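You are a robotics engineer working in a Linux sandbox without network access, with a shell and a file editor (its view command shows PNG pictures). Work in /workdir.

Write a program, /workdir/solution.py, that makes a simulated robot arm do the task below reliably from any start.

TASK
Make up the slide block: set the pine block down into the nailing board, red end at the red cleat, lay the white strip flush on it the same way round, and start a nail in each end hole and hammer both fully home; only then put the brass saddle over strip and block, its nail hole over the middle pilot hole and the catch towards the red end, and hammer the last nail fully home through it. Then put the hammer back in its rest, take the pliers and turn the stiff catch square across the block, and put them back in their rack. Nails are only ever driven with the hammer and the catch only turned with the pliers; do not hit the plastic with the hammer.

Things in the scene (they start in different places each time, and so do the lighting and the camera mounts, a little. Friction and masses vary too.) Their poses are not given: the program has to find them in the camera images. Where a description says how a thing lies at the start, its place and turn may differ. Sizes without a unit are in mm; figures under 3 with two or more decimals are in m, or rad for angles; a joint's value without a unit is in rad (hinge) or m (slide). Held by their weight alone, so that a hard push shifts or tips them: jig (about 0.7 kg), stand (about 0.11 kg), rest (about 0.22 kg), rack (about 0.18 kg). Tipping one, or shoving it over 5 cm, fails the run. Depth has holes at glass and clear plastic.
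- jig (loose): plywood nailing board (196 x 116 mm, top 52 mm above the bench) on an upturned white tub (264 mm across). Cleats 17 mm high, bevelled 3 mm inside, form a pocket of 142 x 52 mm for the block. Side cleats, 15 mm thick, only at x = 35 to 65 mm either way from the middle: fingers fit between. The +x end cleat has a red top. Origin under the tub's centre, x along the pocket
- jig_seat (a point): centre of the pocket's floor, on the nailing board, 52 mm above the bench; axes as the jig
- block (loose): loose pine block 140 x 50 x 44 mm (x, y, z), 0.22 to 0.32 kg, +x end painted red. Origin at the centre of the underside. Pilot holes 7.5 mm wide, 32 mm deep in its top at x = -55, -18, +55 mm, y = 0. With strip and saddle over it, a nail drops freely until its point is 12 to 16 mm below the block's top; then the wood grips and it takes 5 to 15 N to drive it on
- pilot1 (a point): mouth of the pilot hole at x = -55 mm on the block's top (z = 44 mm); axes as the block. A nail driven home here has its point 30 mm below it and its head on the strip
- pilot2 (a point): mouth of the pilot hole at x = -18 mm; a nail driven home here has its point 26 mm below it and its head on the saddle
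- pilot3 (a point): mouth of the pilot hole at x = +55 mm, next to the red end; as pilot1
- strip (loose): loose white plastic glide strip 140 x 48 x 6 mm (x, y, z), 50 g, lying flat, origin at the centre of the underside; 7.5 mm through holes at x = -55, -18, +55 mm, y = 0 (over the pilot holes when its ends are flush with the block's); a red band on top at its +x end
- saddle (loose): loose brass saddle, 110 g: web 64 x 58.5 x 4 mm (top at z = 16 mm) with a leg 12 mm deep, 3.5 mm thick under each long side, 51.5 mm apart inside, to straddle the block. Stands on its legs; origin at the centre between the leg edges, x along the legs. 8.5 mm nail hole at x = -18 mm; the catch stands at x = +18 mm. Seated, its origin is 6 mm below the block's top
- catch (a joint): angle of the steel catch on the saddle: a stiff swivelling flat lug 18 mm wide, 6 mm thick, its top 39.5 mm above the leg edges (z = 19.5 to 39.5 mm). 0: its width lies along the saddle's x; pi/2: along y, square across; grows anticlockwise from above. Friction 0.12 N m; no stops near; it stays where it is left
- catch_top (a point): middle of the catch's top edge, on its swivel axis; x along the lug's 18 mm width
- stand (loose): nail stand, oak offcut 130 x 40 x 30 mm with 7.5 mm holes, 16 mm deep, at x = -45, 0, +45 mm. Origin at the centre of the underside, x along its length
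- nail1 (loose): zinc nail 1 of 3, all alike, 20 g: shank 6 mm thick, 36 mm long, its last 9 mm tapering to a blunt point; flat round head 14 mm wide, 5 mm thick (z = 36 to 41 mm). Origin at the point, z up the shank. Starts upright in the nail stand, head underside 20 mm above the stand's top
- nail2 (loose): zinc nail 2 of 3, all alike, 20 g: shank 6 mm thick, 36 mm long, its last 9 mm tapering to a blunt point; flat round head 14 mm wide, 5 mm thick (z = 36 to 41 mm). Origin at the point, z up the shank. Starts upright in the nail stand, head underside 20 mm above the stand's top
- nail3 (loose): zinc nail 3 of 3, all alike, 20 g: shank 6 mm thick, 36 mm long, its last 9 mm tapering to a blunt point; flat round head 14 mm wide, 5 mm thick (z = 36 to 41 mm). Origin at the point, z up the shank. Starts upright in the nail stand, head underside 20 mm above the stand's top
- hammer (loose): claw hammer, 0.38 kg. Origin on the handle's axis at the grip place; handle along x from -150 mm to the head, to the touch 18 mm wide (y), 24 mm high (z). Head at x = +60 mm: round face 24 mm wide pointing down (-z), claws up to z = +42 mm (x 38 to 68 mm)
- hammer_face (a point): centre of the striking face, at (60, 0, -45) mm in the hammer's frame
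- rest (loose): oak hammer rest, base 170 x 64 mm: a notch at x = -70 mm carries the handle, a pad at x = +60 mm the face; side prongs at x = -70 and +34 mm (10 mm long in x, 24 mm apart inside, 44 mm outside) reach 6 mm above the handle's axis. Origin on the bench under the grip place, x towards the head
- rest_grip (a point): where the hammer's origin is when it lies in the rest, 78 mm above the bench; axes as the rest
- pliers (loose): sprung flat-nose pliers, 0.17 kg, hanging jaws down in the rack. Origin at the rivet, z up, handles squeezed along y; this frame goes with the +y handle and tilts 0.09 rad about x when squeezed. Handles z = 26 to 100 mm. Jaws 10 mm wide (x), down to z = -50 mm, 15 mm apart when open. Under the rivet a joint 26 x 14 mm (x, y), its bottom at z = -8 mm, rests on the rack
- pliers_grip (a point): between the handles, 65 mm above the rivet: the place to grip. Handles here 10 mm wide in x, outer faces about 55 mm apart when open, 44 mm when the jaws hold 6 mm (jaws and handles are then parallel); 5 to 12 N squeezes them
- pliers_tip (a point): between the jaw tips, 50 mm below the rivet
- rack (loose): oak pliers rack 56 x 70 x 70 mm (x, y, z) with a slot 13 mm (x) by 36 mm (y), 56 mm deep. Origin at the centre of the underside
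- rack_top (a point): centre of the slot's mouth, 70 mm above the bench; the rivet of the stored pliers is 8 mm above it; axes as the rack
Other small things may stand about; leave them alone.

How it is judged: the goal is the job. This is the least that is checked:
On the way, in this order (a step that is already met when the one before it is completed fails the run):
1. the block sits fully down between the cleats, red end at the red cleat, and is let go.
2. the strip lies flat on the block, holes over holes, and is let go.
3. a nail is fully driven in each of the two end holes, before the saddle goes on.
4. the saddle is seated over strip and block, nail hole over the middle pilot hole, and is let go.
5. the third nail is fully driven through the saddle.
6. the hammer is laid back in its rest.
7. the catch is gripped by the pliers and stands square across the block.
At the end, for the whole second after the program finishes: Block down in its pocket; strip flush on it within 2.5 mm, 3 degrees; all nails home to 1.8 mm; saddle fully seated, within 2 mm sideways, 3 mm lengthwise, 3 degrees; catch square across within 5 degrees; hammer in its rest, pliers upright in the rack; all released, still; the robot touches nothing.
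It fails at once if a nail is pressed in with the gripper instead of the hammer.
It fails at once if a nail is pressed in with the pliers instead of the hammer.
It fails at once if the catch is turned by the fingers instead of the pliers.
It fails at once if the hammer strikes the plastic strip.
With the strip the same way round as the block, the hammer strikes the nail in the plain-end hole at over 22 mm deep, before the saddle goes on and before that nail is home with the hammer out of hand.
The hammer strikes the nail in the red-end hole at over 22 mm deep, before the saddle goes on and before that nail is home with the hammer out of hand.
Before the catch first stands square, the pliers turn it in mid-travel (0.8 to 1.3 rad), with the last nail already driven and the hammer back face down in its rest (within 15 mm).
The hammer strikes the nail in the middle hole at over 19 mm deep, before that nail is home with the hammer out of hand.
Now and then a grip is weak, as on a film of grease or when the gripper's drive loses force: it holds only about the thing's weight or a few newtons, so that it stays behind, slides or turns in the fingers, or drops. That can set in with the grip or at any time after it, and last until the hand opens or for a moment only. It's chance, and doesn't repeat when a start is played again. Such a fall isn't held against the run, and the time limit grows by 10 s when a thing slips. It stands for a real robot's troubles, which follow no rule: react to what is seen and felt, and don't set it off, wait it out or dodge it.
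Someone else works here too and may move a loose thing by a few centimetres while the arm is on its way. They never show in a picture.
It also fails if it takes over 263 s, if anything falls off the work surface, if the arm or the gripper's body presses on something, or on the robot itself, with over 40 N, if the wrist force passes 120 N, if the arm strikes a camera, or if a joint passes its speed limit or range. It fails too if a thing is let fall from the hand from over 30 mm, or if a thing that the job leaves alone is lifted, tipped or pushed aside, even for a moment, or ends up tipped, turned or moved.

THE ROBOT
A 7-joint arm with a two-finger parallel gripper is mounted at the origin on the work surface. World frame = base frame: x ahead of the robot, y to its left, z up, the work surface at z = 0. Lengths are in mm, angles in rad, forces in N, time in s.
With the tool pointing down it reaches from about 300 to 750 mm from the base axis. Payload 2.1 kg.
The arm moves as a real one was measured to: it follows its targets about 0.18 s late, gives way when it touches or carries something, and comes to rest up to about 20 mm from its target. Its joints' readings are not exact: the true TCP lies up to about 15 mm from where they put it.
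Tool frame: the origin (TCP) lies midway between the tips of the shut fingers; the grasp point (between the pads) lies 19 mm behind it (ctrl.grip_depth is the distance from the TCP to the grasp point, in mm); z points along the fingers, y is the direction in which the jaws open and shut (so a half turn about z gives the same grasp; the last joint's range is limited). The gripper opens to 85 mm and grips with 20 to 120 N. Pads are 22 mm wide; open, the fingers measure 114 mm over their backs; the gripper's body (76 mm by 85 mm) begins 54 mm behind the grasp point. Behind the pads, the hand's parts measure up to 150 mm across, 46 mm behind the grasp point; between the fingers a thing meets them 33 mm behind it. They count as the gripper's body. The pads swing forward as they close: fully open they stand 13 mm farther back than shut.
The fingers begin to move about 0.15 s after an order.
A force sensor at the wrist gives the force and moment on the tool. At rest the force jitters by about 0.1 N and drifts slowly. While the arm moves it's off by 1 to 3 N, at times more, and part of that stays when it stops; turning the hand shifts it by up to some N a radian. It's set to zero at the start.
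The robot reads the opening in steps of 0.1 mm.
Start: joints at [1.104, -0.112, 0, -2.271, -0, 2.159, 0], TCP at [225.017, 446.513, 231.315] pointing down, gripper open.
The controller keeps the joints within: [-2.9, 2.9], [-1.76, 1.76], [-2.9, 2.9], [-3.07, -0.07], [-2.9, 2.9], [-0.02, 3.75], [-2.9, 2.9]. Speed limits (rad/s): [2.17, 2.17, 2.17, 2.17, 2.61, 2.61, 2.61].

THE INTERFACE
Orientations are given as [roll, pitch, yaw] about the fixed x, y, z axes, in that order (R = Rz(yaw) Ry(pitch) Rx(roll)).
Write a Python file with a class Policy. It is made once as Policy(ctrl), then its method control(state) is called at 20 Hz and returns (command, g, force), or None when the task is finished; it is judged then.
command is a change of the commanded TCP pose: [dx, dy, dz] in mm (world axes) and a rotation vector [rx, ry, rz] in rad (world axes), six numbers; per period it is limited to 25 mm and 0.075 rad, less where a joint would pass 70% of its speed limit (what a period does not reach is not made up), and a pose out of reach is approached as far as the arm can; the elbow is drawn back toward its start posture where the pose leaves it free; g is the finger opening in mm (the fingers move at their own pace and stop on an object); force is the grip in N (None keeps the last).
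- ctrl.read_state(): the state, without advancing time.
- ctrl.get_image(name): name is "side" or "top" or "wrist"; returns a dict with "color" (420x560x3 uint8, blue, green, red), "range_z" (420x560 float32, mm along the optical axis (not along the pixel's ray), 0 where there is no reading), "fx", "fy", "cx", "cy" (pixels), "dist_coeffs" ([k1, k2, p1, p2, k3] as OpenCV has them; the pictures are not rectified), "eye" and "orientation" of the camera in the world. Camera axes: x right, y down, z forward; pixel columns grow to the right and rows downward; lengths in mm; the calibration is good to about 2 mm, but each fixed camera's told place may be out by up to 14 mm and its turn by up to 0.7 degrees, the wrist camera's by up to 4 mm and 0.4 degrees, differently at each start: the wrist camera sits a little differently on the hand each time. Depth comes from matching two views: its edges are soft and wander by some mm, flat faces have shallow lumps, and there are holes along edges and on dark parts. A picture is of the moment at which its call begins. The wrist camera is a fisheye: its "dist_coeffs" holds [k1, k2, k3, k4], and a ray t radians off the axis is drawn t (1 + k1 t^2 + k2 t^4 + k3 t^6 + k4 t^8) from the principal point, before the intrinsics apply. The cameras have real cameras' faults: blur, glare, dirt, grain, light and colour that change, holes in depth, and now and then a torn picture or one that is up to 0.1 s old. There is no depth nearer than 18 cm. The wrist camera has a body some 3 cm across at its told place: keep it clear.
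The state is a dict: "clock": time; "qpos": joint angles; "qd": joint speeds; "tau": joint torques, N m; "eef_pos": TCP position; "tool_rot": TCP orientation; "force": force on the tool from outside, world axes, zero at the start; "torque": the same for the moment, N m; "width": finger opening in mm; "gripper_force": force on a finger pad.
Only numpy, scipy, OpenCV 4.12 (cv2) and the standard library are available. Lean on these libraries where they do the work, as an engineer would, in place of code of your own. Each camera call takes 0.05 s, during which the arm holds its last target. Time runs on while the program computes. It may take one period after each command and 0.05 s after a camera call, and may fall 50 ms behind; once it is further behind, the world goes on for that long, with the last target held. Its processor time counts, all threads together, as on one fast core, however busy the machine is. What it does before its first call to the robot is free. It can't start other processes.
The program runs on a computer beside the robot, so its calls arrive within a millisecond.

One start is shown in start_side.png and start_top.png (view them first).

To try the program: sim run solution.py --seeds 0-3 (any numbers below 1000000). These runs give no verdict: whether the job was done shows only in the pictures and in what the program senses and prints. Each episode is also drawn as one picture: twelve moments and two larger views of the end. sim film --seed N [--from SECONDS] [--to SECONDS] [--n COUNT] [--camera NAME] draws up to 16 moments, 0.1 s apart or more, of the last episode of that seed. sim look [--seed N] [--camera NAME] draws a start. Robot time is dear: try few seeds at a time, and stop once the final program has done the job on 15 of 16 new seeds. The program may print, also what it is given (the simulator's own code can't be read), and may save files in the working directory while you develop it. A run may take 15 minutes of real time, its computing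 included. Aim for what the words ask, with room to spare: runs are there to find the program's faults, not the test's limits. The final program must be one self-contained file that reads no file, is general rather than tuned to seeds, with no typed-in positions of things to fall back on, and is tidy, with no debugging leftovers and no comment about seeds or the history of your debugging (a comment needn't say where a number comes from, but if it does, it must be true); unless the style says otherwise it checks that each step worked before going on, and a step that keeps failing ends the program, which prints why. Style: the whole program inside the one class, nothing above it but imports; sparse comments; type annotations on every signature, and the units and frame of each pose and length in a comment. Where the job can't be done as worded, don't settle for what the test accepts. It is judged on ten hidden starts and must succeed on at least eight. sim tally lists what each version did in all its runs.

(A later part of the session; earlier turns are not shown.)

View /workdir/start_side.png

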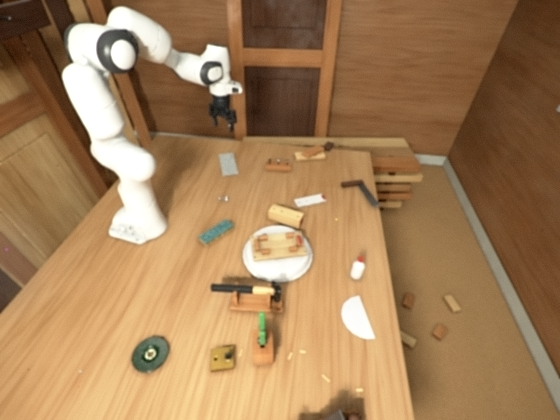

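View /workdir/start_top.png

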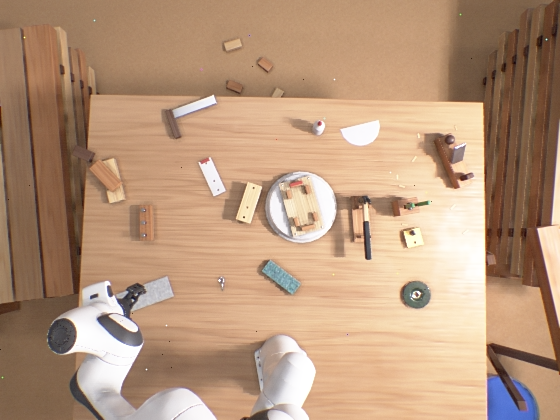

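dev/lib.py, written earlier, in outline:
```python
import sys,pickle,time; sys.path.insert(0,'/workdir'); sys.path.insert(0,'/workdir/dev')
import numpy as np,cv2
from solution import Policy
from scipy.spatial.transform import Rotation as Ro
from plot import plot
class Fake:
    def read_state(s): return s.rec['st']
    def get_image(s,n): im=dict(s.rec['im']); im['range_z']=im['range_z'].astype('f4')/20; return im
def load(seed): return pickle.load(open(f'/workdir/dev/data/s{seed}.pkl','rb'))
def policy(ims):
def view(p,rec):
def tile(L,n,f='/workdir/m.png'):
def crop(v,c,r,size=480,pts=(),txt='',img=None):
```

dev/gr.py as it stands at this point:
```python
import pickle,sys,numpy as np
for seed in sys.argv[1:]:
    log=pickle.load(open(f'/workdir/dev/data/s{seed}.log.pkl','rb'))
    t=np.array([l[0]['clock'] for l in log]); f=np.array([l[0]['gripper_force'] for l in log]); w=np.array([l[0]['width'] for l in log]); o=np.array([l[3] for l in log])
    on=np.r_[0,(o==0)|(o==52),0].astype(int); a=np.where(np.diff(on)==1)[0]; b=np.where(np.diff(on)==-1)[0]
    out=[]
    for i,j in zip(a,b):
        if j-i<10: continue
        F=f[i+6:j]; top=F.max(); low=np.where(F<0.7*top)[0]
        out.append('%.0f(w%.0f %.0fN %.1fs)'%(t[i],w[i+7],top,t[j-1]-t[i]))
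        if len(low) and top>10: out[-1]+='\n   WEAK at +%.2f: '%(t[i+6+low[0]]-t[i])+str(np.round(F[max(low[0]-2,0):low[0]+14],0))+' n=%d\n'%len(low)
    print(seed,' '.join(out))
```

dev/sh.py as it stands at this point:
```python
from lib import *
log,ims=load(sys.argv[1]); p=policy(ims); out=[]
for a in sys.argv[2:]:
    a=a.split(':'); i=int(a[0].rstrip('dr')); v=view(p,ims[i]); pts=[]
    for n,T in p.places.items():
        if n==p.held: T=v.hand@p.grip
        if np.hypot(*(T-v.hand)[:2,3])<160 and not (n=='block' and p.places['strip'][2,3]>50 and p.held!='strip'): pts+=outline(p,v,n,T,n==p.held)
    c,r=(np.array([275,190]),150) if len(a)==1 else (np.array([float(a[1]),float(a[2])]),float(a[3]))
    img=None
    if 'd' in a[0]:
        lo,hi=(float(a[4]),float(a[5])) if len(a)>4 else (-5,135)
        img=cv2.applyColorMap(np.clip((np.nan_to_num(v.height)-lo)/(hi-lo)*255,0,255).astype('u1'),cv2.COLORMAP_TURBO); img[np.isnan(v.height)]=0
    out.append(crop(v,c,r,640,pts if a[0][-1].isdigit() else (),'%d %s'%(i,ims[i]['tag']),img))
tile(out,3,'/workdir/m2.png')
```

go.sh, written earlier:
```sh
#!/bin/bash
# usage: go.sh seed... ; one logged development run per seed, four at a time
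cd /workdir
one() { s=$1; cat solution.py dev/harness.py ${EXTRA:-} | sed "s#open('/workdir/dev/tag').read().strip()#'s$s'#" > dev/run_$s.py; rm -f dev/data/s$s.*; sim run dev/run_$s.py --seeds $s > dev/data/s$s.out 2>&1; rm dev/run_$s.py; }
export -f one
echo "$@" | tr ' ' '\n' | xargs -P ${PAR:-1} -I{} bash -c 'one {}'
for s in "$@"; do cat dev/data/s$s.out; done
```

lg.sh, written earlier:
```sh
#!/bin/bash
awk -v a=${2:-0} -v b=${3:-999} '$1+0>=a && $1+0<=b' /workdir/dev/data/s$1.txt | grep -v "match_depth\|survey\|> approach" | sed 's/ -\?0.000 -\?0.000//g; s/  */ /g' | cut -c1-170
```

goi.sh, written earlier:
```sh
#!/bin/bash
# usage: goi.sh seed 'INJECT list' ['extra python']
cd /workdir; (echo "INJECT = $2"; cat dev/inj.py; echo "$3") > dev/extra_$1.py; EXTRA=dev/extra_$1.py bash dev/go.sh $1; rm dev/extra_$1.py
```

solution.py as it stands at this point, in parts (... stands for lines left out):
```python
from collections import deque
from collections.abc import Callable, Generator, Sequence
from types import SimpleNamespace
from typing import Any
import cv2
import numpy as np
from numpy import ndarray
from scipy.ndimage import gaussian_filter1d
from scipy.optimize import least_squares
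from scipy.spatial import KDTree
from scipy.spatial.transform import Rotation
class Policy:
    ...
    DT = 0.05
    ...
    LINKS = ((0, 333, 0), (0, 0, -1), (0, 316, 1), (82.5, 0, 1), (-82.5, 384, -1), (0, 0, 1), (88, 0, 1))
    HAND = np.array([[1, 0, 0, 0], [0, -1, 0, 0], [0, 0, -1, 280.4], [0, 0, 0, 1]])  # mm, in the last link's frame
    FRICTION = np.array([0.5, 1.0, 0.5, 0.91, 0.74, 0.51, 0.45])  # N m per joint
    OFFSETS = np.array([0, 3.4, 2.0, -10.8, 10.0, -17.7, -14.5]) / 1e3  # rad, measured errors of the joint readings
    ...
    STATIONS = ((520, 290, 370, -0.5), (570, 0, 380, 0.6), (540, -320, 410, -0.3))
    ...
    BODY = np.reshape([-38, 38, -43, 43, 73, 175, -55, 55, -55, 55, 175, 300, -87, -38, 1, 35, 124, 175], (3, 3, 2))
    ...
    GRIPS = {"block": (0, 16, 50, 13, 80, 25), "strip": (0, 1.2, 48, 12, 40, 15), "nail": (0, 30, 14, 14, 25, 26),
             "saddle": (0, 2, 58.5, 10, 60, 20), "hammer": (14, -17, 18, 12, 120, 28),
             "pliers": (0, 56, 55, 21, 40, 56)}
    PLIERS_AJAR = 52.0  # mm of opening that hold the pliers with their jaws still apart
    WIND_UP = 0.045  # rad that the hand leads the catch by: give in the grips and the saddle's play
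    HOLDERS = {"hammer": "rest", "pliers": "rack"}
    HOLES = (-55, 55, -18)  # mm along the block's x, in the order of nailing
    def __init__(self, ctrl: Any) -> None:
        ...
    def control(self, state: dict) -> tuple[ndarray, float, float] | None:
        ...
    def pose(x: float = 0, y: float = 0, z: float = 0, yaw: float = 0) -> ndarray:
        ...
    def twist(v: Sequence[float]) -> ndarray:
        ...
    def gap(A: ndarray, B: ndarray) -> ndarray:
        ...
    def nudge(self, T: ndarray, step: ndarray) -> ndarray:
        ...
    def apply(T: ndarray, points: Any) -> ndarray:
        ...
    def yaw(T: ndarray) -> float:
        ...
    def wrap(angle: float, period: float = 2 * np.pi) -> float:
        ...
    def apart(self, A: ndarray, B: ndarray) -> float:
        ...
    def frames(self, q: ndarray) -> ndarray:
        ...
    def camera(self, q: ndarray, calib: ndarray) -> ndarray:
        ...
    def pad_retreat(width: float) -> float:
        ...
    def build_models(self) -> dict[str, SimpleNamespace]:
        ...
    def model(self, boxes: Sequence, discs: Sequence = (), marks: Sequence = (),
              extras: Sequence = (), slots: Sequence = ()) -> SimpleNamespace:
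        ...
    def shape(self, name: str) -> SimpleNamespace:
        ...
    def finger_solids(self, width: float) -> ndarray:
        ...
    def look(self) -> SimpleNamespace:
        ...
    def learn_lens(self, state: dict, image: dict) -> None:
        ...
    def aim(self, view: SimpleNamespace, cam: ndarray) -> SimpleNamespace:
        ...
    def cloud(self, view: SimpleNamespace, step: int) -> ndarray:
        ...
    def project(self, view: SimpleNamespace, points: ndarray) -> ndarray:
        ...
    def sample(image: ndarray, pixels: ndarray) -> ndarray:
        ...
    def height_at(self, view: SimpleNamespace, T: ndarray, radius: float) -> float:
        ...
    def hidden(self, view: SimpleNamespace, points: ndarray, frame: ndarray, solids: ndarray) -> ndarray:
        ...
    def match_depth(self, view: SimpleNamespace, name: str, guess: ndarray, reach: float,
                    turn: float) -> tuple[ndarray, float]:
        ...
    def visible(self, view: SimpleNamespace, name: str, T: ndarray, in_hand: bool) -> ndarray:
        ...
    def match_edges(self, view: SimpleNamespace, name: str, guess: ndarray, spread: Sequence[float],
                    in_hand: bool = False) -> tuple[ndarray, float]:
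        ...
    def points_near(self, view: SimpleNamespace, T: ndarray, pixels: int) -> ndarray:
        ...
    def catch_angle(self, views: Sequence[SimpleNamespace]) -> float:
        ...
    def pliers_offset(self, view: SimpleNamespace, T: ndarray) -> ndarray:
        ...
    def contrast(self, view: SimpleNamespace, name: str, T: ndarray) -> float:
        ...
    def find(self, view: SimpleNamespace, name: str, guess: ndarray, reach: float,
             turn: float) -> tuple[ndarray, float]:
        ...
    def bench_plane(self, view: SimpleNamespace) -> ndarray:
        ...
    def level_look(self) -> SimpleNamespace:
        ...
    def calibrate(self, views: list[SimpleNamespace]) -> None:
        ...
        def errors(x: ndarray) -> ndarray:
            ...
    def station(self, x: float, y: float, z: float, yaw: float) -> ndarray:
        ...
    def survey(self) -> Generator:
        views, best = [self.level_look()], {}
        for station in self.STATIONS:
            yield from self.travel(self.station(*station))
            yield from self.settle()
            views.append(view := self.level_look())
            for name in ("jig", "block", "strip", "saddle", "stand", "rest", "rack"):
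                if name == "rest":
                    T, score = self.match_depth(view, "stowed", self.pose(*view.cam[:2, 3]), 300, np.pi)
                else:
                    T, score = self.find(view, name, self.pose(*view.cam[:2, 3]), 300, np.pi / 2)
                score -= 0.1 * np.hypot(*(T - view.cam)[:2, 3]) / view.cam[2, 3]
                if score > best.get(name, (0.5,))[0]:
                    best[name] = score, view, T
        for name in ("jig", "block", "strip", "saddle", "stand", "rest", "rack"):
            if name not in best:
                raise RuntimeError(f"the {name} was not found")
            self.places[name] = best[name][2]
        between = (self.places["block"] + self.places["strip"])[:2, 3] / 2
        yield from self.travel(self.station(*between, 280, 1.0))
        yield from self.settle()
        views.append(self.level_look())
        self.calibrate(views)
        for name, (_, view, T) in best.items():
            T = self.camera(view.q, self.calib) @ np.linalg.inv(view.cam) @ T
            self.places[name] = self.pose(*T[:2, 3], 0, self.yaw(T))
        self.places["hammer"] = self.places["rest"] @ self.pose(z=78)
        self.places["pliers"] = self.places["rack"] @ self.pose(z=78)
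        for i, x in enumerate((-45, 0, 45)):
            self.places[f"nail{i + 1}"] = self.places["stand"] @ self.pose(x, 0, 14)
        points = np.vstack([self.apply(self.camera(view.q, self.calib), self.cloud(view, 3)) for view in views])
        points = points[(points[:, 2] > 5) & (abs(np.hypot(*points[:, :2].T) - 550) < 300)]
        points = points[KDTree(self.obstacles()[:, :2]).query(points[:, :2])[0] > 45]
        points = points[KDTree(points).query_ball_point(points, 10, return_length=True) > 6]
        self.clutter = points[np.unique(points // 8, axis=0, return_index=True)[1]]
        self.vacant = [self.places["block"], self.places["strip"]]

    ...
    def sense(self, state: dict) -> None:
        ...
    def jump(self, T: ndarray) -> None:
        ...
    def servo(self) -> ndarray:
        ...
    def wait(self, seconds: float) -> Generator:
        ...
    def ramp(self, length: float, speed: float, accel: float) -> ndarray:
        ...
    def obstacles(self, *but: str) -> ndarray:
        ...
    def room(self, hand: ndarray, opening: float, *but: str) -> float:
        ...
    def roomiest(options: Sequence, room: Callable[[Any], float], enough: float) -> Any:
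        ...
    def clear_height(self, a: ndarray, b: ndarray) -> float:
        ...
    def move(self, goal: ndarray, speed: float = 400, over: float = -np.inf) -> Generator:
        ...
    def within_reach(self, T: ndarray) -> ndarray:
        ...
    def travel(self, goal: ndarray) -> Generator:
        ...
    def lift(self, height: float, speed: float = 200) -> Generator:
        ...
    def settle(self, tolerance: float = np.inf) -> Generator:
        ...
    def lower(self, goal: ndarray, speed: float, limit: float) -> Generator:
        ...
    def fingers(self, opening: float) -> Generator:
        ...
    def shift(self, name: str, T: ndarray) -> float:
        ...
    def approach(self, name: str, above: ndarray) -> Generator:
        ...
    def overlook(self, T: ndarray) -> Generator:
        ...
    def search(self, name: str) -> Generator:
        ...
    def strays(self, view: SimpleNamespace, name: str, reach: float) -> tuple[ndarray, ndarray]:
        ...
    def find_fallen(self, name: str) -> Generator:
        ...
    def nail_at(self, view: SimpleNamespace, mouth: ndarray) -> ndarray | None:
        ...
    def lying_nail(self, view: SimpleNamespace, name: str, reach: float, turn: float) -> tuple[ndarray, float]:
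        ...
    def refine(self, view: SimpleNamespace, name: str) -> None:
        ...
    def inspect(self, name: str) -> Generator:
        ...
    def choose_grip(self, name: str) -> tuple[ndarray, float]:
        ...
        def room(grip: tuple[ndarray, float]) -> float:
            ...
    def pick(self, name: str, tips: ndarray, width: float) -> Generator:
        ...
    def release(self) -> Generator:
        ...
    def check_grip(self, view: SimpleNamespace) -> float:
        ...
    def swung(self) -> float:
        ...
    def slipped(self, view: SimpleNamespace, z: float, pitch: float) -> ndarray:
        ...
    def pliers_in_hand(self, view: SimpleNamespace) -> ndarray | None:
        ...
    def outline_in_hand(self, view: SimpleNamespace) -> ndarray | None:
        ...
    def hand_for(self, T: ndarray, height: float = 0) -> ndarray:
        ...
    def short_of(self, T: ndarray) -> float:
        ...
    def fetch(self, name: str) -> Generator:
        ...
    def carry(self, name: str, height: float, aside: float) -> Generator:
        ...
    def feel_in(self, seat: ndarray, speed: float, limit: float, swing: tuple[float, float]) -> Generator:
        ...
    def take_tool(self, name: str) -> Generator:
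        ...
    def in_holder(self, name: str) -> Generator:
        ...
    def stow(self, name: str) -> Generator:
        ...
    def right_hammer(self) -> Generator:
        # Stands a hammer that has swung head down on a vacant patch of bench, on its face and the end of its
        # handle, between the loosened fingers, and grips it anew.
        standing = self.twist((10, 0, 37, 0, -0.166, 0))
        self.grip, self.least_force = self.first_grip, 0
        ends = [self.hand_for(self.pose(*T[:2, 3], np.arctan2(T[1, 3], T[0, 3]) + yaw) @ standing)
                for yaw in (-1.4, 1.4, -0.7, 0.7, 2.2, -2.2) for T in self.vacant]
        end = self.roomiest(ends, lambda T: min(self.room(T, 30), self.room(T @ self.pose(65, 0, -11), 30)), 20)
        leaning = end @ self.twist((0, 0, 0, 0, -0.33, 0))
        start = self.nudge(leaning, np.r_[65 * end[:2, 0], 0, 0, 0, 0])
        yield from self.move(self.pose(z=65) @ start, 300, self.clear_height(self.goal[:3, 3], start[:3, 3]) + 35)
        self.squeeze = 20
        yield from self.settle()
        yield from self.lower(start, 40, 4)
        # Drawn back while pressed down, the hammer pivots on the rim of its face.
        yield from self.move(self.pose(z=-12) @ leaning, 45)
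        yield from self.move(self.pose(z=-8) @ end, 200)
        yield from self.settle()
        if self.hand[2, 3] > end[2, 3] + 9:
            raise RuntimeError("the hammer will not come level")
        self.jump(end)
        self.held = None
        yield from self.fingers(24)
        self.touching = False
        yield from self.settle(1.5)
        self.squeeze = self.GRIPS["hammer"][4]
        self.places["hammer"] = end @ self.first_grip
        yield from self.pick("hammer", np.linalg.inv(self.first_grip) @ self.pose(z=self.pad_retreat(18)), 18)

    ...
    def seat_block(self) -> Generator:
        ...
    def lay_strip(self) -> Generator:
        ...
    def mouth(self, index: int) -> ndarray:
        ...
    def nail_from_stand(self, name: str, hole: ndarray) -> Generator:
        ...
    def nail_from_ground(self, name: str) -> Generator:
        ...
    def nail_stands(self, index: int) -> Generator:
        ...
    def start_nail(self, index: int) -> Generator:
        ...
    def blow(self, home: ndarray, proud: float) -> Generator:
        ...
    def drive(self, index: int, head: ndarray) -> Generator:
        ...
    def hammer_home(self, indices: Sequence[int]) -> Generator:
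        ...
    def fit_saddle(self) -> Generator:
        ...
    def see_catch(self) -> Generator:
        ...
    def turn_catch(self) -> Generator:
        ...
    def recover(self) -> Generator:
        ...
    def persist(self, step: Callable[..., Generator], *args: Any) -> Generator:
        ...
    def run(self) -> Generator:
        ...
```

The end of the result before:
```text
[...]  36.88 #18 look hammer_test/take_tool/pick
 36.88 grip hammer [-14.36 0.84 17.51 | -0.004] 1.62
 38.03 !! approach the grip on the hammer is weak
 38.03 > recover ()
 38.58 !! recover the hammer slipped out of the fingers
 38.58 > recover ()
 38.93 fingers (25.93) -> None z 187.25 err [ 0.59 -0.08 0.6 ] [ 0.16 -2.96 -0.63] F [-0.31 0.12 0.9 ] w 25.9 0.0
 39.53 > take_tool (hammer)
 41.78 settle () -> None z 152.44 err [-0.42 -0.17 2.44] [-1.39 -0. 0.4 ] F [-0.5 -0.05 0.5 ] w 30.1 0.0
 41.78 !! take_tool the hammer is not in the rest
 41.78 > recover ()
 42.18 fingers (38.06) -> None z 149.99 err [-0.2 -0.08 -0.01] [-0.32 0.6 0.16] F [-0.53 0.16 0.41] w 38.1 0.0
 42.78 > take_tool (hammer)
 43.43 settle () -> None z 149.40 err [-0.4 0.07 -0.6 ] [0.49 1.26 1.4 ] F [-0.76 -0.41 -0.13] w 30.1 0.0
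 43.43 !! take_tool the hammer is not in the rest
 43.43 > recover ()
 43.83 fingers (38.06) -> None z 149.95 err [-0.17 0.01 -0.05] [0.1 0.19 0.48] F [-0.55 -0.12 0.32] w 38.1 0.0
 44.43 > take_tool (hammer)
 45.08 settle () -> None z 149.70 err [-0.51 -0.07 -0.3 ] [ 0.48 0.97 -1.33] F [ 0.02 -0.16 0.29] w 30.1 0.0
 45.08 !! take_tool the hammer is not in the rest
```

```bash
cd /workdir && python3 - <<'E'
s=open('solution.py').read()
def rep(a,b):
    global s
    assert s.count(a)==1,(s.count(a),a); s=s.replace(a,b)
rep('''        self.squeeze = 20
        yield from self.settle()
        yield from self.lower(start, 40, 4)
        # Drawn back while pressed down, the hammer pivots on the rim of its face.
        yield from self.move(self.pose(z=-12) @ leaning, 45)
        yield from self.move(self.pose(z=-8) @ end, 200)
''','''        yield from self.settle()
        yield from self.lower(start, 40, 4)
        # Held lightly and drawn back, the hammer pivots on the rim of its face.
        self.opening = self.GRIPS["hammer"][2] - 0.25
        yield from self.move(self.pose(z=-8) @ leaning, 45)
        yield from self.move(self.pose(z=-5) @ end, 200)
''')
rep('''        self.squeeze = self.GRIPS["hammer"][4]
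''','')
open('solution.py','w').write(s)
E
bash dev/lg.sh 37 76 97 | grep "choose\|lower\|fingers\|grip \|settle (0\|(strip\|find (saddle\|feel_in" | sed 's/\[[^]]*\]) -> (\[/[/' | cut -c1-160
STOP='
def run(self):
    yield from self.persist(self.survey)
    self.vacant=[self.pose(470,150)]
    yield from self.persist(self.hammer_test)
    yield from self.persist(self.stow, "hammer")
def hammer_test(self):
    yield from self.take_tool("hammer")
    view=yield from self.approach("jig", self.pose(50, -40, 176))
    self.check_grip(view)
Policy.run=run; Policy.hammer_test=hammer_test'
python3 - <<'E'
import sys; sys.path.insert(0,'dev')
from lib import *
log,ims=load(10); print({k:v[:2,3].round() for k,v in ims[5]['places'].items()})
E
sim film --seed 11 --from 37.8 --to 40 --n 8 --camera side
```

View /workdir/pics/film_29_11.png

```text
 77.25 settle (0.7) -> None z 83.72 err [ 0.41 0.16 -0.06] [ 0.08 -1.14 0.5 ] F [ 0.26 0.45 -3.51] w 16.1 119.2
 78.05 lower ([469.04 -315.97 56.78 | 0.000 0.052 0.068] 40 3) -> True z 61.69 err [-0.47 0.17 0. ] [ 0.27 1.59 -0.01] F [-2.48 0.86 3.77] w 16.1 120.2
 78.05 feel_in ([453.78 -316.24 78.00 | 0.069] 40 3 (1 3)) -> True z 61.69 err [-0.47 0.17 0. ] [ 0.27 1.59 -0.01] F [-2.48 0.86 3.77] w 16.1 120.2
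 80.05 choose saddle ([0.00 0.00 2.00 | 0.000] 58.50) room 24.5
 81.75 find (saddle) -> ([439.38 -428.37 0.00 | -0.285] 1)
 81.75 choose saddle ([0.00 0.00 2.00 | 0.000] 58.50) room 24.5
 83.15 lower ([439.38 -428.37 -2.72 | -0.285] 110 6) -> False z -2.32 err [0.59 0.29 0.4 ] [ 1.2 -2.53 0.09] F [0.33 0.28 0.19] w 68.5 0.0
 83.80 fingers (0) -> None z -2.37 err [ 0.37 -0.03 0.36] [-0.71 -0.59 0.6 ] F [0.29 1.12 2.96] w 57.0 64.2
 84.40 grip saddle [-0.28 0.03 2.37 | 0.008] 0.492
 87.45 grip saddle [-1.00 0.63 2.66 | 0.000 0.001 0.011] 1.11
 87.45 match_edges (strip [475.88 -31.97 96.00 | 0.119] 1)
 87.45 match_edges (strip [475.87 -31.86 96.00 | 0.122] 1)
 88.85 settle (0.4) -> None z 103.28 err [ 0.11 -0.17 -0.07] [ 0.02 -0.59 -0.36] F [ 0.38 0.56 -1.22] w 57.0 63.9
 89.95 lower ([476.94 -32.44 84.34 | 0.000 -0.001 0.110] 18 3) -> True z 87.65 err [-0.23 -0.04 0. ] [0.52 0.59 0.28] F [-1.64 0.08 5.54] w 57.0 64.9
 89.95 feel_in ([475.88 -31.92 90.00 | 0.120] 18 3 (0.7 2)) -> True z 87.65 err [-0.23 -0.04 0. ] [0.52 0.59 0.28] F [-1.64 0.08 5.54] w 57.0 64.9
 91.45 find (saddle) -> ([476.38 -32.68 90.00 | 0.111] 1)
 95.20 lower ([472.94 316.36 44.29 | -0.026] 110 6) -> False z 45.04 err [0.43 0.01 0.76] [ 0.88 -0.56 1.63] F [0.78 0.3 0.33] w 28.0 0.0
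 95.90 fingers (0) -> None z 44.48 err [ 0.38 -0.12 0.19] [-2.6 -2.29 -2.24] F [0.48 0.39 0.87] w 11.7 24.3
 96.50 grip nail3 [-0.45 0.00 -30.48 | 0.000 0.002 0.000] 0
{'jig': array([508.,  59.]), 'block': array([431., 279.]), 'strip': array([615., 337.]), 'saddle': array([ 481., -306.]), 'stand': array([502., 419.]), 'rest': array([ 385., -202.]), 'rack': array([ 546., -433.]), 'hammer': array([ 385., -202.]), 'pliers': array([ 546., -433.]), 'nail1': array([457., 415.]), 'nail2': array([502., 419.]), 'nail3': array([547., 423.])}
picture: /workdir/pics/part_6_11.png
```

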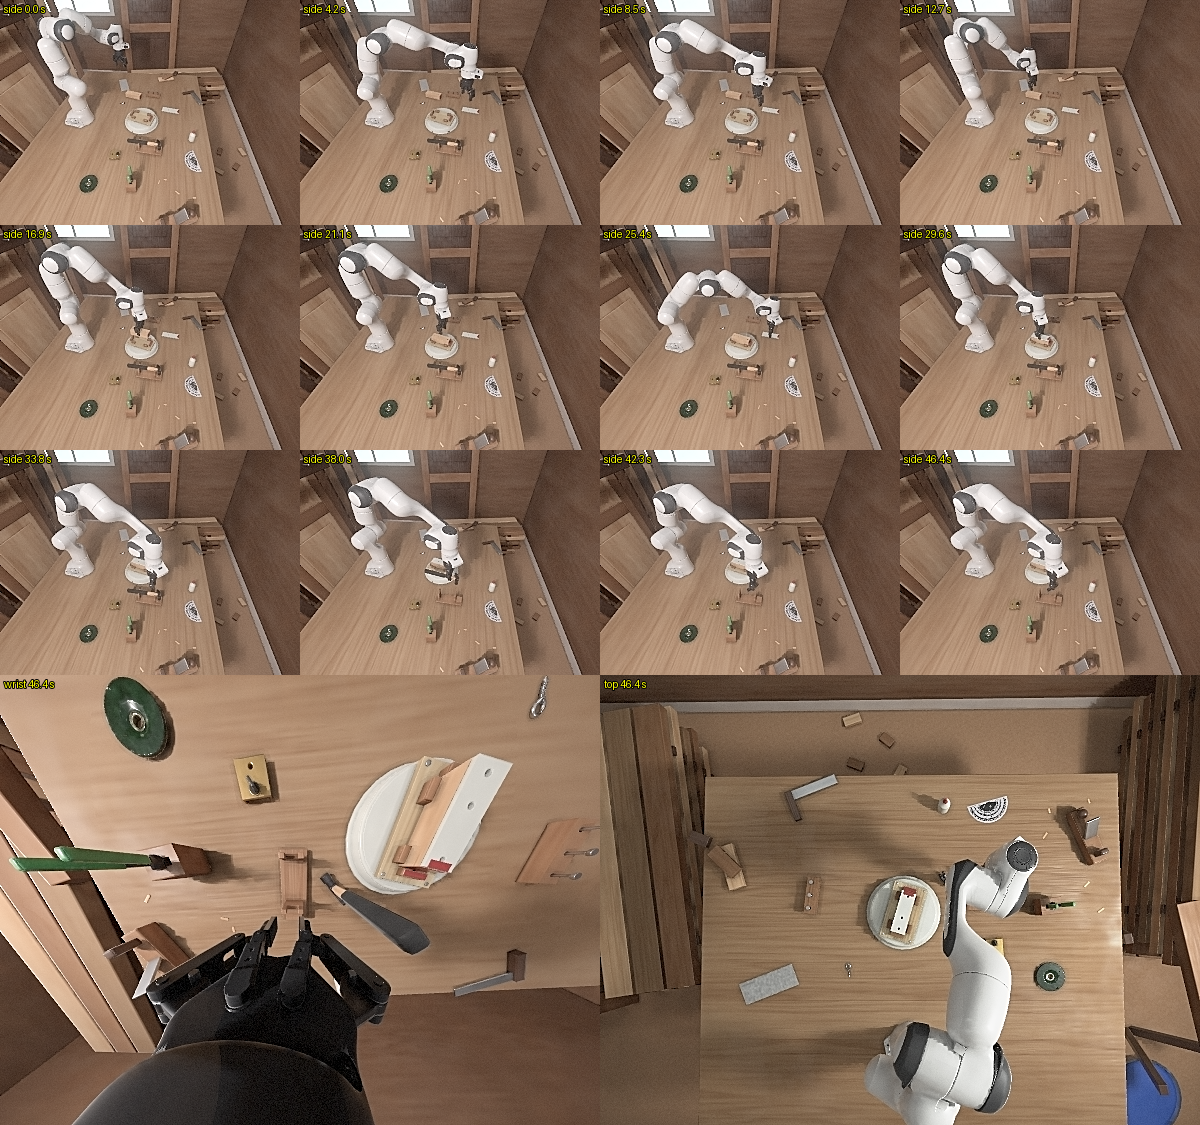

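```bash
cd /workdir && T='
def run(self):
    yield from self.persist(self.survey)
    yield from self.persist(self.seat_block)
    yield from self.persist(self.lay_strip)
    yield from self.persist(self.fit_saddle)
    yield from self.persist(self.hammer_test)
    yield from self.persist(self.stow, "hammer")
def hammer_test(self):
    yield from self.take_tool("hammer")
    view=yield from self.approach("jig", self.pose(50, -40, 176))
    self.check_grip(view)
_cg=Policy.choose_grip
def cg(self,name):
    if name!="saddle": return _cg(self,name)
    self.opening=74; return self.pose(0,8,9,1.571),64
Policy.run=run; Policy.hammer_test=hammer_test; Policy.choose_grip=cg'
(bash dev/goi.sh 10 "[('hammer',1,1.5,.3,17.9)]" "$T" & PAR=3 bash dev/go.sh 12 21 31 & wait); bash dev/lg.sh 10 33 90 | grep -v "match_edges (jig\|match_edges (ham\|match_edges (rest\|height\|find (r\|in_holder\|look"| sed 's/\[[^]]*\]) -> (\[/[/' | cut -c1-150; python3 dev/gr.py 12 21 31 | grep WEAK | grep -v "6[012]\.  7"
```

```text
seed 10: ran (73.22 s, 0.72 s of it while the program computed)
  peaks (forces smoothed over 0.04 s; joint_speed as a share of its limit): {'wrist_N': 14.13, 'joint_speed': 0.57}
  printed:
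    hammer_test, try 1: the grip on the hammer is weak
    hammer_test, try 2: the hammer slides in the fingers
    hammer_test, try 3: the hammer is not in the rest
    hammer_test, try 4: the hammer is not in the rest
    hammer_test, try 5: the hammer is not in the rest
    Stopped: hammer_test keeps failing: the hammer is not in the rest
seed 10 drawn, picture: /workdir/pics/film_33_10.png
1 run
seed 12: ran (188.01 s, 0.76 s of it while the program computed)
  peaks (forces smoothed over 0.04 s; joint_speed as a share of its limit): {'wrist_N': 23.32, 'joint_speed': 0.68}
  printed:
    hammer_home, try 1: the grip on the hammer is weak
    stow, try 1: the pliers will not go down
    stow, try 2: the pliers slides in the fingers
seed 12 drawn, picture: /workdir/pics/film_31_12.png
1 run
seed 21: ran (158.93 s, 0.73 s of it while the program computed)
  peaks (forces smoothed over 0.04 s; joint_speed as a share of its limit): {'wrist_N': 28.74, 'joint_speed': 0.59}
  printed:
    seat_block, try 1: the grip on the block is weak
seed 21 drawn, picture: /workdir/pics/film_32_21.png
1 run
seed 31: ran (160.54 s, 0.69 s of it while the program computed)
  peaks (forces smoothed over 0.04 s; joint_speed as a share of its limit): {'wrist_N': 24.11, 'joint_speed': 0.53}; upsets: ['block was moved 18 mm at 8.5 s']
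  printed:
    fit_saddle, try 1: the grip on the saddle is weak
    hammer_home, try 1: the grip on the hammer is weak
seed 31 drawn, picture: /workdir/pics/film_30_31.png
1 run
 33.77 settle () -> None z 75.65 err [-0.94 -0.6 0.85] [2.35 8.25 2.21] F [ 0.42 -0.72 0.09] w 74.0 0.0
 33.77 match_edges (saddle [481.29 -306.05 0.00 | 0.555] 0.964)
 33.77 find (saddle) -> ([481.29 -306.05 0.00 | 0.555] 1)
 33.77 > pick (saddle [0.00 8.00 9.00 | 1.571] 64)
 35.12 lower ([477.08 -299.25 2.95 | 2.126] 110 6) -> False z 3.49 err [-1.16 0.57 0.54] [2.08 2.85 1.6 ] F [-0.15 -0.57 0.24] w 74.0 0.0
 35.62 settle (1) -> None z 2.53 err [-0.72 0.53 -0.43] [ 2.02 1.32 -0.65] F [-0.14 -0.68 0.21] w 71.0 0.0
 36.22 fingers (0) -> None z 3.25 err [0.03 0.32 0.29] [ 2.4 -1.1 -2.75] F [ 0.03 -0.59 1.42] w 61.5 64.8
 36.82 match_edges (saddle [482.39 -306.32 18.33 | -0.000 -0.002 0.552] [482.57 -307.16 18.37 | 0.006 -0.002 0.557] 0.808)
 36.82 grip saddle [-9.06 0.29 -3.19 | 0.005 -0.000 -1.567] 1.26
 39.92 settle () -> None z 128.23 err [ 1.03 -0.52 0.09] [ 1.84 -2.53 -1.99] F [-0.28 -0.28 -1.2 ] w 61.4 65.1
 39.92 find (jig) -> ([508.12 59.86 -0.00 | -0.210] 0.982)
 39.92 match_edges (saddle [518.50 105.60 125.07 | 0.002 -0.002 -0.214] [518.97 105.63 124.40 | 0.001 -0.002 -0.221] 0.88)
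 39.92 grip saddle [-8.93 -0.15 -3.86 | 0.004 0.000 -1.573] 1.17
 39.92 match_edges (strip [507.39 59.17 96.00 | -0.215] 0.979)
 39.92 match_edges (strip [507.41 59.17 96.00 | -0.214] 0.979)
 42.42 settle (0.4) -> None z 109.58 err [ 0.08 -0.75 -0.24] [-0.18 0. -0.92] F [-0.13 -0.6 -1.15] w 61.4 65.2
 43.27 lower ([509.13 67.95 90.83 | -0.000 0.004 1.359] 18 3) -> True z 98.93 err [-0.39 -0.55 0. ] [ 0.2 1.49 -1.23] F [-1.22 -1.19 2.67] w 61.4 65.5
 43.42 feel_in ([507.40 59.17 90.00 | -0.215] 18 3 (0.7 2)) -> True z 97.89 err [-0.35 -1.03 2.29] [-0.28 0.64 -3.76] F [-4.84 -0.83 12.15] w 61.4 66.
 43.67 release () -> None z 97.44 err [-0.02 -0.52 1.84] [-0.09 -0.46 -1.11] F [-0.13 -0.64 -0.2 ] w 70.8 0.0
 43.67 > inspect (saddle)
 46.42 settle () -> None z 167.73 err [-0.23 0.71 -0.27] [0.71 0.12 3.6 ] F [ 0.23 -0.21 0.34] w 71.0 0.0
 46.42 match_edges (saddle [506.71 59.15 90.00 | -0.205] 1)
 46.42 find (saddle) -> ([506.71 59.15 90.00 | -0.205] 1)
 46.42 match_edges (saddle [506.70 59.14 90.00 | -0.203] 1)
 46.42 match_edges (saddle [506.65 59.18 90.00 | -0.200] 1)
 46.42 > take_tool (hammer)
 48.37 settle () -> None z 151.36 err [-0.54 0.4 1.36] [ 2.66 -2.22 -3.6 ] F [-0.09 0.1 0.34] w 30.1 0.0
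 48.37 choose hammer ([14.00 0.00 -17.00 | 0.000] 18) room 92.4
 48.37 > pick (hammer [14.00 0.00 -17.00 | 0.000] 18)
 49.87 lower ([399.27 -202.27 61.21 | -0.062] 110 6) -> False z 62.31 err [ 0.45 -0.55 1.1 ] [-0.94 -1.76 -0.54] F [0.22 0.01 0.26] w 30.1 0.0
 49.92 settle (1) -> None z 62.14 err [ 0.35 -0.52 0.93] [-0.73 -1.44 -0.62] F [ 0.5 -0.02 0.3 ] w 30.1 0.0
 50.52 fingers (0) -> None z 61.73 err [ 0.26 -0.2 0.52] [ 0.76 -1.42 -0.08] F [-0.45 0.5 1.8 ] w 16.1 117.8
 51.17 grip hammer [-13.74 0.91 17.76 | -0.000 0.007 -0.001] 2.07
 52.32 !! approach the grip on the hammer is weak
 52.32 > recover ()
 52.92 grip hammer [-13.74 0.91 17.76 | -0.000 0.007 -0.001] inf
 52.92 > right_hammer ()
 56.41 settle () -> None z 87.74 err [ 0.63 -0.4 0.25] [-2.88 -2.1 1.16] F [ 0.25 -0.28 -3.93] w 15.9 116.6
 56.96 lower ([521.67 279.27 22.48 | -0.000 -0.497 0.000] 40 4) -> True z 74.32 err [-0.03 0.9 0. ] [ 1.69 0.66 -1.75] F [-5.14 -2.23 4.41] w 15.9 117
 60.71 settle () -> None z 21.58 err [0.81 2.12 4.09] [ 6.81 -9.55 -3.39] F [-2.25 -0.38 6.54] w 17.8 12.9
 61.06 fingers (24) -> None z 21.90 err [ 0.96 0.74 -0.59] [ 4. -2.47 -3.1 ] F [ 0.13 -0.35 0.19] w 24.0 0.0
 61.31 settle (1.5) -> None z 21.56 err [ 0.33 1.13 -0.93] [ 3.63 -0.02 -2.31] F [0.45 0.06 0.25] w 24.0 0.0
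 61.31 > pick (hammer [14.27 -0.00 -16.48 | -0.000 -0.001 0.000] 18)
 61.76 lower ([457.57 279.27 22.48 | -0.000 -0.167 0.000] 110 6) -> False z 22.20 err [-0.07 0.18 -0.28] [ 1.02 0.12 -0.95] F [ 0.39 -0.17 0.01] w 24.
 61.81 settle (1) -> None z 22.25 err [-0.09 0.14 -0.23] [ 0.86 0.12 -0.78] F [ 0.34 -0.36 -0.18] w 24.0 0.0
 62.41 fingers (0) -> None z 22.82 err [-0.17 0.68 0.34] [ 1.02 -0.81 0.4 ] F [-0.96 -0.1 1.51] w 16.0 118.5
 63.06 grip hammer [-8.08 0.91 15.72 | -0.000 -0.009 0.005] 6.72
 64.11 lower ([457.57 279.27 22.48 | -0.000 -0.167 0.000] 60 6) -> False z 23.13 err [-0.24 -0.69 0.64] [-0.04 1.28 1.92] F [-0.21 -0.41 -1.23] w 16.0
 64.36 release () -> None z 23.30 err [0.39 0.17 0.82] [-0.2 -2.49 4.23] F [-0.03 0.03 0.14] w 26.7 0.0
 64.36 !! pick the hammer slides in the fingers
 64.36 !! right_hammer the hammer slides in the fingers
 64.36 !! recover the hammer slides in the fingers
 64.36 > recover ()
 64.71 fingers (34.70) -> None z 23.07 err [0.65 0.3 0.59] [ 0.11 -2.86 -1.2 ] F [ 0.1 -0.08 0.65] w 34.7 0.0
 65.31 > take_tool (hammer)
 68.21 settle () -> None z 149.83 err [-0.78 0.46 -0.17] [ 2.99 -1.21 0.73] F [-0.12 0.07 0.03] w 30.1 0.0
 68.21 !! take_tool the hammer is not in the rest
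 68.21 > recover ()
 68.61 fingers (38.06) -> None z 149.57 err [-0.45 0.1 -0.43] [ 1.24 0.44 -0.22] F [-0.04 0.2 0.29] w 38.1 0.0
 69.21 > take_tool (hammer)
 70.01 settle () -> None z 150.52 err [-0.17 -0.1 0.52] [-0.64 0.73 -2.36] F [ 0.02 0.02 -0.03] w 30.1 0.0
 70.01 !! take_tool the hammer is not in the rest
 70.01 > recover ()
 70.41 fingers (38.06) -> None z 150.23 err [-0.04 -0.02 0.23] [ 0.31 0.17 -0.79] F [ 0.33 -0.09 0.09] w 38.1 0.0
 71.01 > take_tool (hammer)
 71.81 settle () -> None z 150.40 err [-0.28 -0.15 0.4 ] [-0.67 0.6 -0.51] F [-0.24 -0.22 0.59] w 30.1 0.0
 71.81 !! take_tool the hammer is not in the rest
   WEAK at +1.45: [42. 42. 13.  4. 16. 41. 41. 41. 41. 41. 41. 41. 41. 41. 41. 41.] n=3
   WEAK at +0.40: [118. 105.  54.  48.  48.  48.  47.  47.  45.  44.  43.  43.  43.  43.
   WEAK at +0.55: [83. 83. 29. 18. 17. 15. 13. 11. 11. 16. 17. 19. 20. 22. 23. 22.] n=17
   WEAK at +2.55: [24. 21.  6.  5.  5.  5.  5.  5.  5.  5.  5.  5.  5.  5.  5.  5.] n=69
   WEAK at +0.40: [64. 64. 11.  9.  8.  8.  8.  8.  8.  8.  8.  8.  8.  8.  8.] n=13
   WEAK at +2.40: [24. 24.  4.  1. 24. 24. 24. 24. 24. 24. 24. 24. 24. 24. 24. 24.] n=2
   WEAK at +0.40: [118. 118.  32.  25.  24.  23.  23.  23.  23.  23.  23.  24.  24.  24.
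```

```bash
cd /workdir && bash dev/lg.sh 12 135 190 | grep -v "match_edges (jig\|match_edges (s\|height\|find (\|in_holder\|settle ()"| sed 's/\[[^]]*\]) -> (\[/[/; s/pliers_offset (.*) ->/off/' | cut -c1-150; I=$(grep "look stow/approach\|look recover/stow/approach" dev/data/s12.txt | tail -3 | sed 's/.*#\([0-9]*\).*/\1/'); set -- $I; python3 dev/sh.py 12 $1:275:200:70 $2:275:200:70 $3:275:200:70
```

View /workdir/m2.png

```text
135.20 fingers (52.00) -> None z 131.66 err [0.11 0.69 1.64] [ 0.39 -1.71 1.39] F [-1.09 0.97 3.75] w 52.1 5.7
136.05 #52 look turn_catch/take_tool/pick
136.05 off [-2.37 -1.7 0.52]
136.05 grip pliers [-1.25 -0.00 -53.14 | 0.000 0.002 -0.000] 1.08
136.05 > see_catch ()
138.70 #53 look turn_catch/see_catch/approach
138.70 #54 look turn_catch/see_catch/refine
138.70 #55 look turn_catch/see_catch/refine
138.70 off [-3.85 -0.79 -0.32]
138.70 grip pliers [-5.52 -0.00 -53.37 | 0.000 0.066 0.000] 7.47
138.70 #56 look turn_catch/see_catch
138.70 #57 look turn_catch/see_catch
138.70 #58 look turn_catch/see_catch
138.70 #59 look turn_catch/see_catch
138.70 #60 look turn_catch/see_catch
138.70 catch_angle () -> 0.733
142.00 settle (0.7) -> None z 236.52 err [-0.76 2.01 -1.09] [1.66 2.44 2.39] F [ 0. -0.09 -1.49] w 52.1 5.0
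143.15 lower ([701.75 15.98 217.61 | -0.000 -0.066 0.530] 30 2) -> False z 217.48 err [-0.5 1.77 -0.14] [-0.04 0.37 2.56] F [-0.53 0.21 -1.84] w 52.1 
143.85 fingers (0) -> None z 218.57 err [0.24 1.11 0.95] [-0.43 -1.1 2.09] F [-0.25 -0.2 1.04] w 39.2 60.4
146.00 settle (1.4) -> None z 218.53 err [-0.39 1.17 0.92] [ 1.59 -0.31 0.93] F [-0.3 -0.21 1.76] w 39.2 60.3
146.40 fingers (52.00) -> None z 214.30 err [-1.07 1.24 -3.31] [-0.33 5.53 3.29] F [ 0.01 -0.08 -1.62] w 52.0 5.0
147.05 > see_catch ()
149.60 #61 look turn_catch/see_catch/approach
149.60 #62 look turn_catch/see_catch/refine
149.60 #63 look turn_catch/see_catch/refine
149.60 off [ 0.58 -0.63 0.43]
149.60 grip pliers [-5.29 -0.00 -52.95 | 0.000 0.066 0.000] 0.475
149.60 #64 look turn_catch/see_catch
149.60 #65 look turn_catch/see_catch
149.60 #66 look turn_catch/see_catch
149.60 #67 look turn_catch/see_catch
149.60 #68 look turn_catch/see_catch
149.60 catch_angle () -> 1.55
149.60 > stow (pliers)
149.60 > take_tool (pliers)
152.30 #69 look stow/approach
152.30 match_edges (rack [639.93 -290.43 0.00 | 0.147] 0.867)
152.30 off [ 2.35 -1.26 0.13]
152.30 grip pliers [-4.35 -0.00 -52.89 | 0.000 0.066 0.000] 0.941
154.80 settle (0.7) -> None z 177.16 err [-0.99 1.92 -0.89] [1.37 2.24 1.95] F [-0.33 0.64 -1.26] w 52.0 5.0
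155.15 lower ([640.80 -290.30 128.06 | -0.000 -0.066 0.147] 40 3) -> True z 173.13 err [-0.94 1.75 0. ] [1.72 2.61 1.82] F [-1.59 0.7 5.64] w 52.0 6.3
158.15 feel_in ([639.93 -290.43 78.00 | 0.147] 40 3 (4 1)) -> False z 172.26 err [0. 0. 0.] [0. 0. 0.] F [-0.7 0.06 1.89] w 52.0 5.6
158.15 !! stow the pliers will not go down
158.15 > recover ()
158.50 fingers (52.00) -> None z 172.30 err [-1.28 0.07 0.03] [ 0.5 0.91 -2.54] F [-0.35 -0.68 0.55] w 52.0 5.5
159.10 #70 look recover
159.10 off [-0.24 0.11 0.48]
159.10 grip pliers [-4.45 -0.00 -52.40 | 0.000 0.066 0.000] 0.495
159.10 > stow (pliers)
159.10 > take_tool (pliers)
160.15 #71 look recover/stow/approach
160.15 match_edges (rack [640.56 -290.21 0.00 | 0.158] 0.833)
160.15 off [-0.28 0.7 0.71]
160.15 grip pliers [-4.56 -0.00 -51.69 | 0.000 0.066 0.000] 0.723
162.65 settle (0.7) -> None z 175.93 err [-1.3 1.31 -0.95] [0.81 2.47 0.72] F [-0.44 0.54 -1.26] w 52.0 5.1
163.00 lower ([641.71 -290.02 126.87 | -0.000 -0.066 0.158] 40 3) -> True z 171.91 err [-1.12 1.06 0. ] [0.82 2.56 1.77] F [-1.25 0.82 5.53] w 52.0 6.
164.00 feel_in ([640.56 -290.21 78.00 | 0.158] 40 3 (4 1)) -> True z 134.14 err [-1.79 1.42 0.8 ] [1.98 4.15 6.57] F [-0.07 0.45 -1.53] w 52.0 5.1
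164.30 release () -> None z 132.83 err [-1.35 1.17 -0.51] [0.08 0.35 5.55] F [-0.3 0.49 0.33] w 71.9 0.0
166.45 match_edges (rack [642.51 -290.06 0.00 | 0.142] 0.938)
166.45 off [-1.31 0.69 0.8 ]
166.45 > stow (pliers)
166.45 > take_tool (pliers)
167.00 match_edges (rack [643.06 -290.45 0.00 | 0.122] 0.933)
167.00 off [-3.17 0.87 0.34]
167.00 choose pliers ([0.00 0.00 56.00 | 0.000] 55) room 94.4
167.00 > pick (pliers [0.00 0.00 56.00 | 0.000] 55)
168.35 lower ([643.06 -290.45 130.03 | 0.122] 110 6) -> False z 130.29 err [-2.51 1.4 0.26] [-0.34 1.58 0.03] F [-0.23 0.42 0.21] w 76.0 0.0
169.85 settle (1) -> None z 129.84 err [-2.62 1.49 -0.19] [0.46 1.95 0.58] F [-0.06 0.53 0.41] w 62.0 0.0
170.45 fingers (52.00) -> None z 132.25 err [-1.6 1.03 2.22] [-1.17 -1.68 0.55] F [-0.28 0.36 4.33] w 52.1 5.8
171.30 #74 look stow/take_tool/pick
171.30 off [-4.01 0.51 0.16]
171.30 grip pliers [-3.19 0.00 -54.16 | -0.000 0.068 -0.000] 7.91
172.80 lower ([643.06 -290.45 130.03 | 0.122] 60 6) -> False z 132.22 err [-2.75 1.46 2.19] [-0.14 -0.52 0.01] F [-0.63 1.07 1.61] w 52.1 5.4
173.10 release () -> None z 129.57 err [-3.45 1.77 -0.46] [1.4 2.92 0.01] F [-0.63 0.11 0.14] w 71.9 0.0
173.10 !! pick the pliers slides in the fingers
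173.10 !! take_tool the pliers slides in the fingers
173.10 !! stow the pliers slides in the fingers
173.10 > recover ()
173.70 > stow (pliers)
173.70 > take_tool (pliers)
175.10 match_edges (rack [642.95 -290.53 0.00 | 0.128] 0.867)
175.10 off [-3.12 0.45 1.31]
175.10 choose pliers ([0.00 0.00 56.00 | 0.000] 55) room 95.0
175.10 > pick (pliers [0.00 0.00 56.00 | 0.000] 55)
176.45 lower ([642.95 -290.53 130.03 | 0.128] 110 6) -> False z 130.38 err [-2.32 1.6 0.35] [0.52 1.08 0.65] F [-0. 0.39 0.48] w 76.0 0.0
177.95 settle (1) -> None z 129.89 err [-2.47 1.61 -0.14] [ 1.84 1.26 -0.65] F [-0.38 0.48 0.08] w 62.0 0.0
178.55 fingers (52.00) -> None z 132.29 err [-1.62 1.01 2.26] [ 0.12 -2.16 -0.74] F [-0.63 0.77 4.37] w 52.1 5.8
179.40 #76 look stow/take_tool/pick
179.40 off [-3.02 -0.1 0.27]
179.40 grip pliers [0.16 0.00 -54.02 | -0.000 0.002 -0.000] 1.24
180.20 #77 look stow/approach
180.20 match_edges (rack [640.34 -290.31 0.00 | 0.151] 0.923)
180.20 off [-3.76 1.4 -0.4 ]
180.20 grip pliers [-4.07 0.00 -54.42 | 0.000 0.064 -0.000] 7.35
182.70 settle (0.7) -> None z 178.03 err [-1.73 0.77 -1.54] [-0.03 1.02 0.12] F [-0. 0.36 -1.72] w 52.1 5.0
184.15 lower ([640.89 -290.22 129.57 | -0.000 -0.064 0.151] 40 3) -> True z 132.57 err [-0.29 0.19 0. ] [-1.27 -2.16 0.45] F [-0.13 1.01 1.91] w 52.1 
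184.15 feel_in ([640.34 -290.31 78.00 | 0.151] 40 3 (4 1)) -> True z 132.57 err [-0.29 0.19 0. ] [-1.27 -2.16 0.45] F [-0.13 1.01 1.91] w 52.1 5.5
184.45 release () -> None z 131.71 err [-0.71 0.48 -0.86] [-0.15 -0.38 0.39] F [-0.08 0.45 0.17] w 71.9 0.0
186.50 match_edges (rack [642.91 -289.93 0.00 | 0.131] 0.778)
186.50 off [-3.31 0.09 0.47]
```

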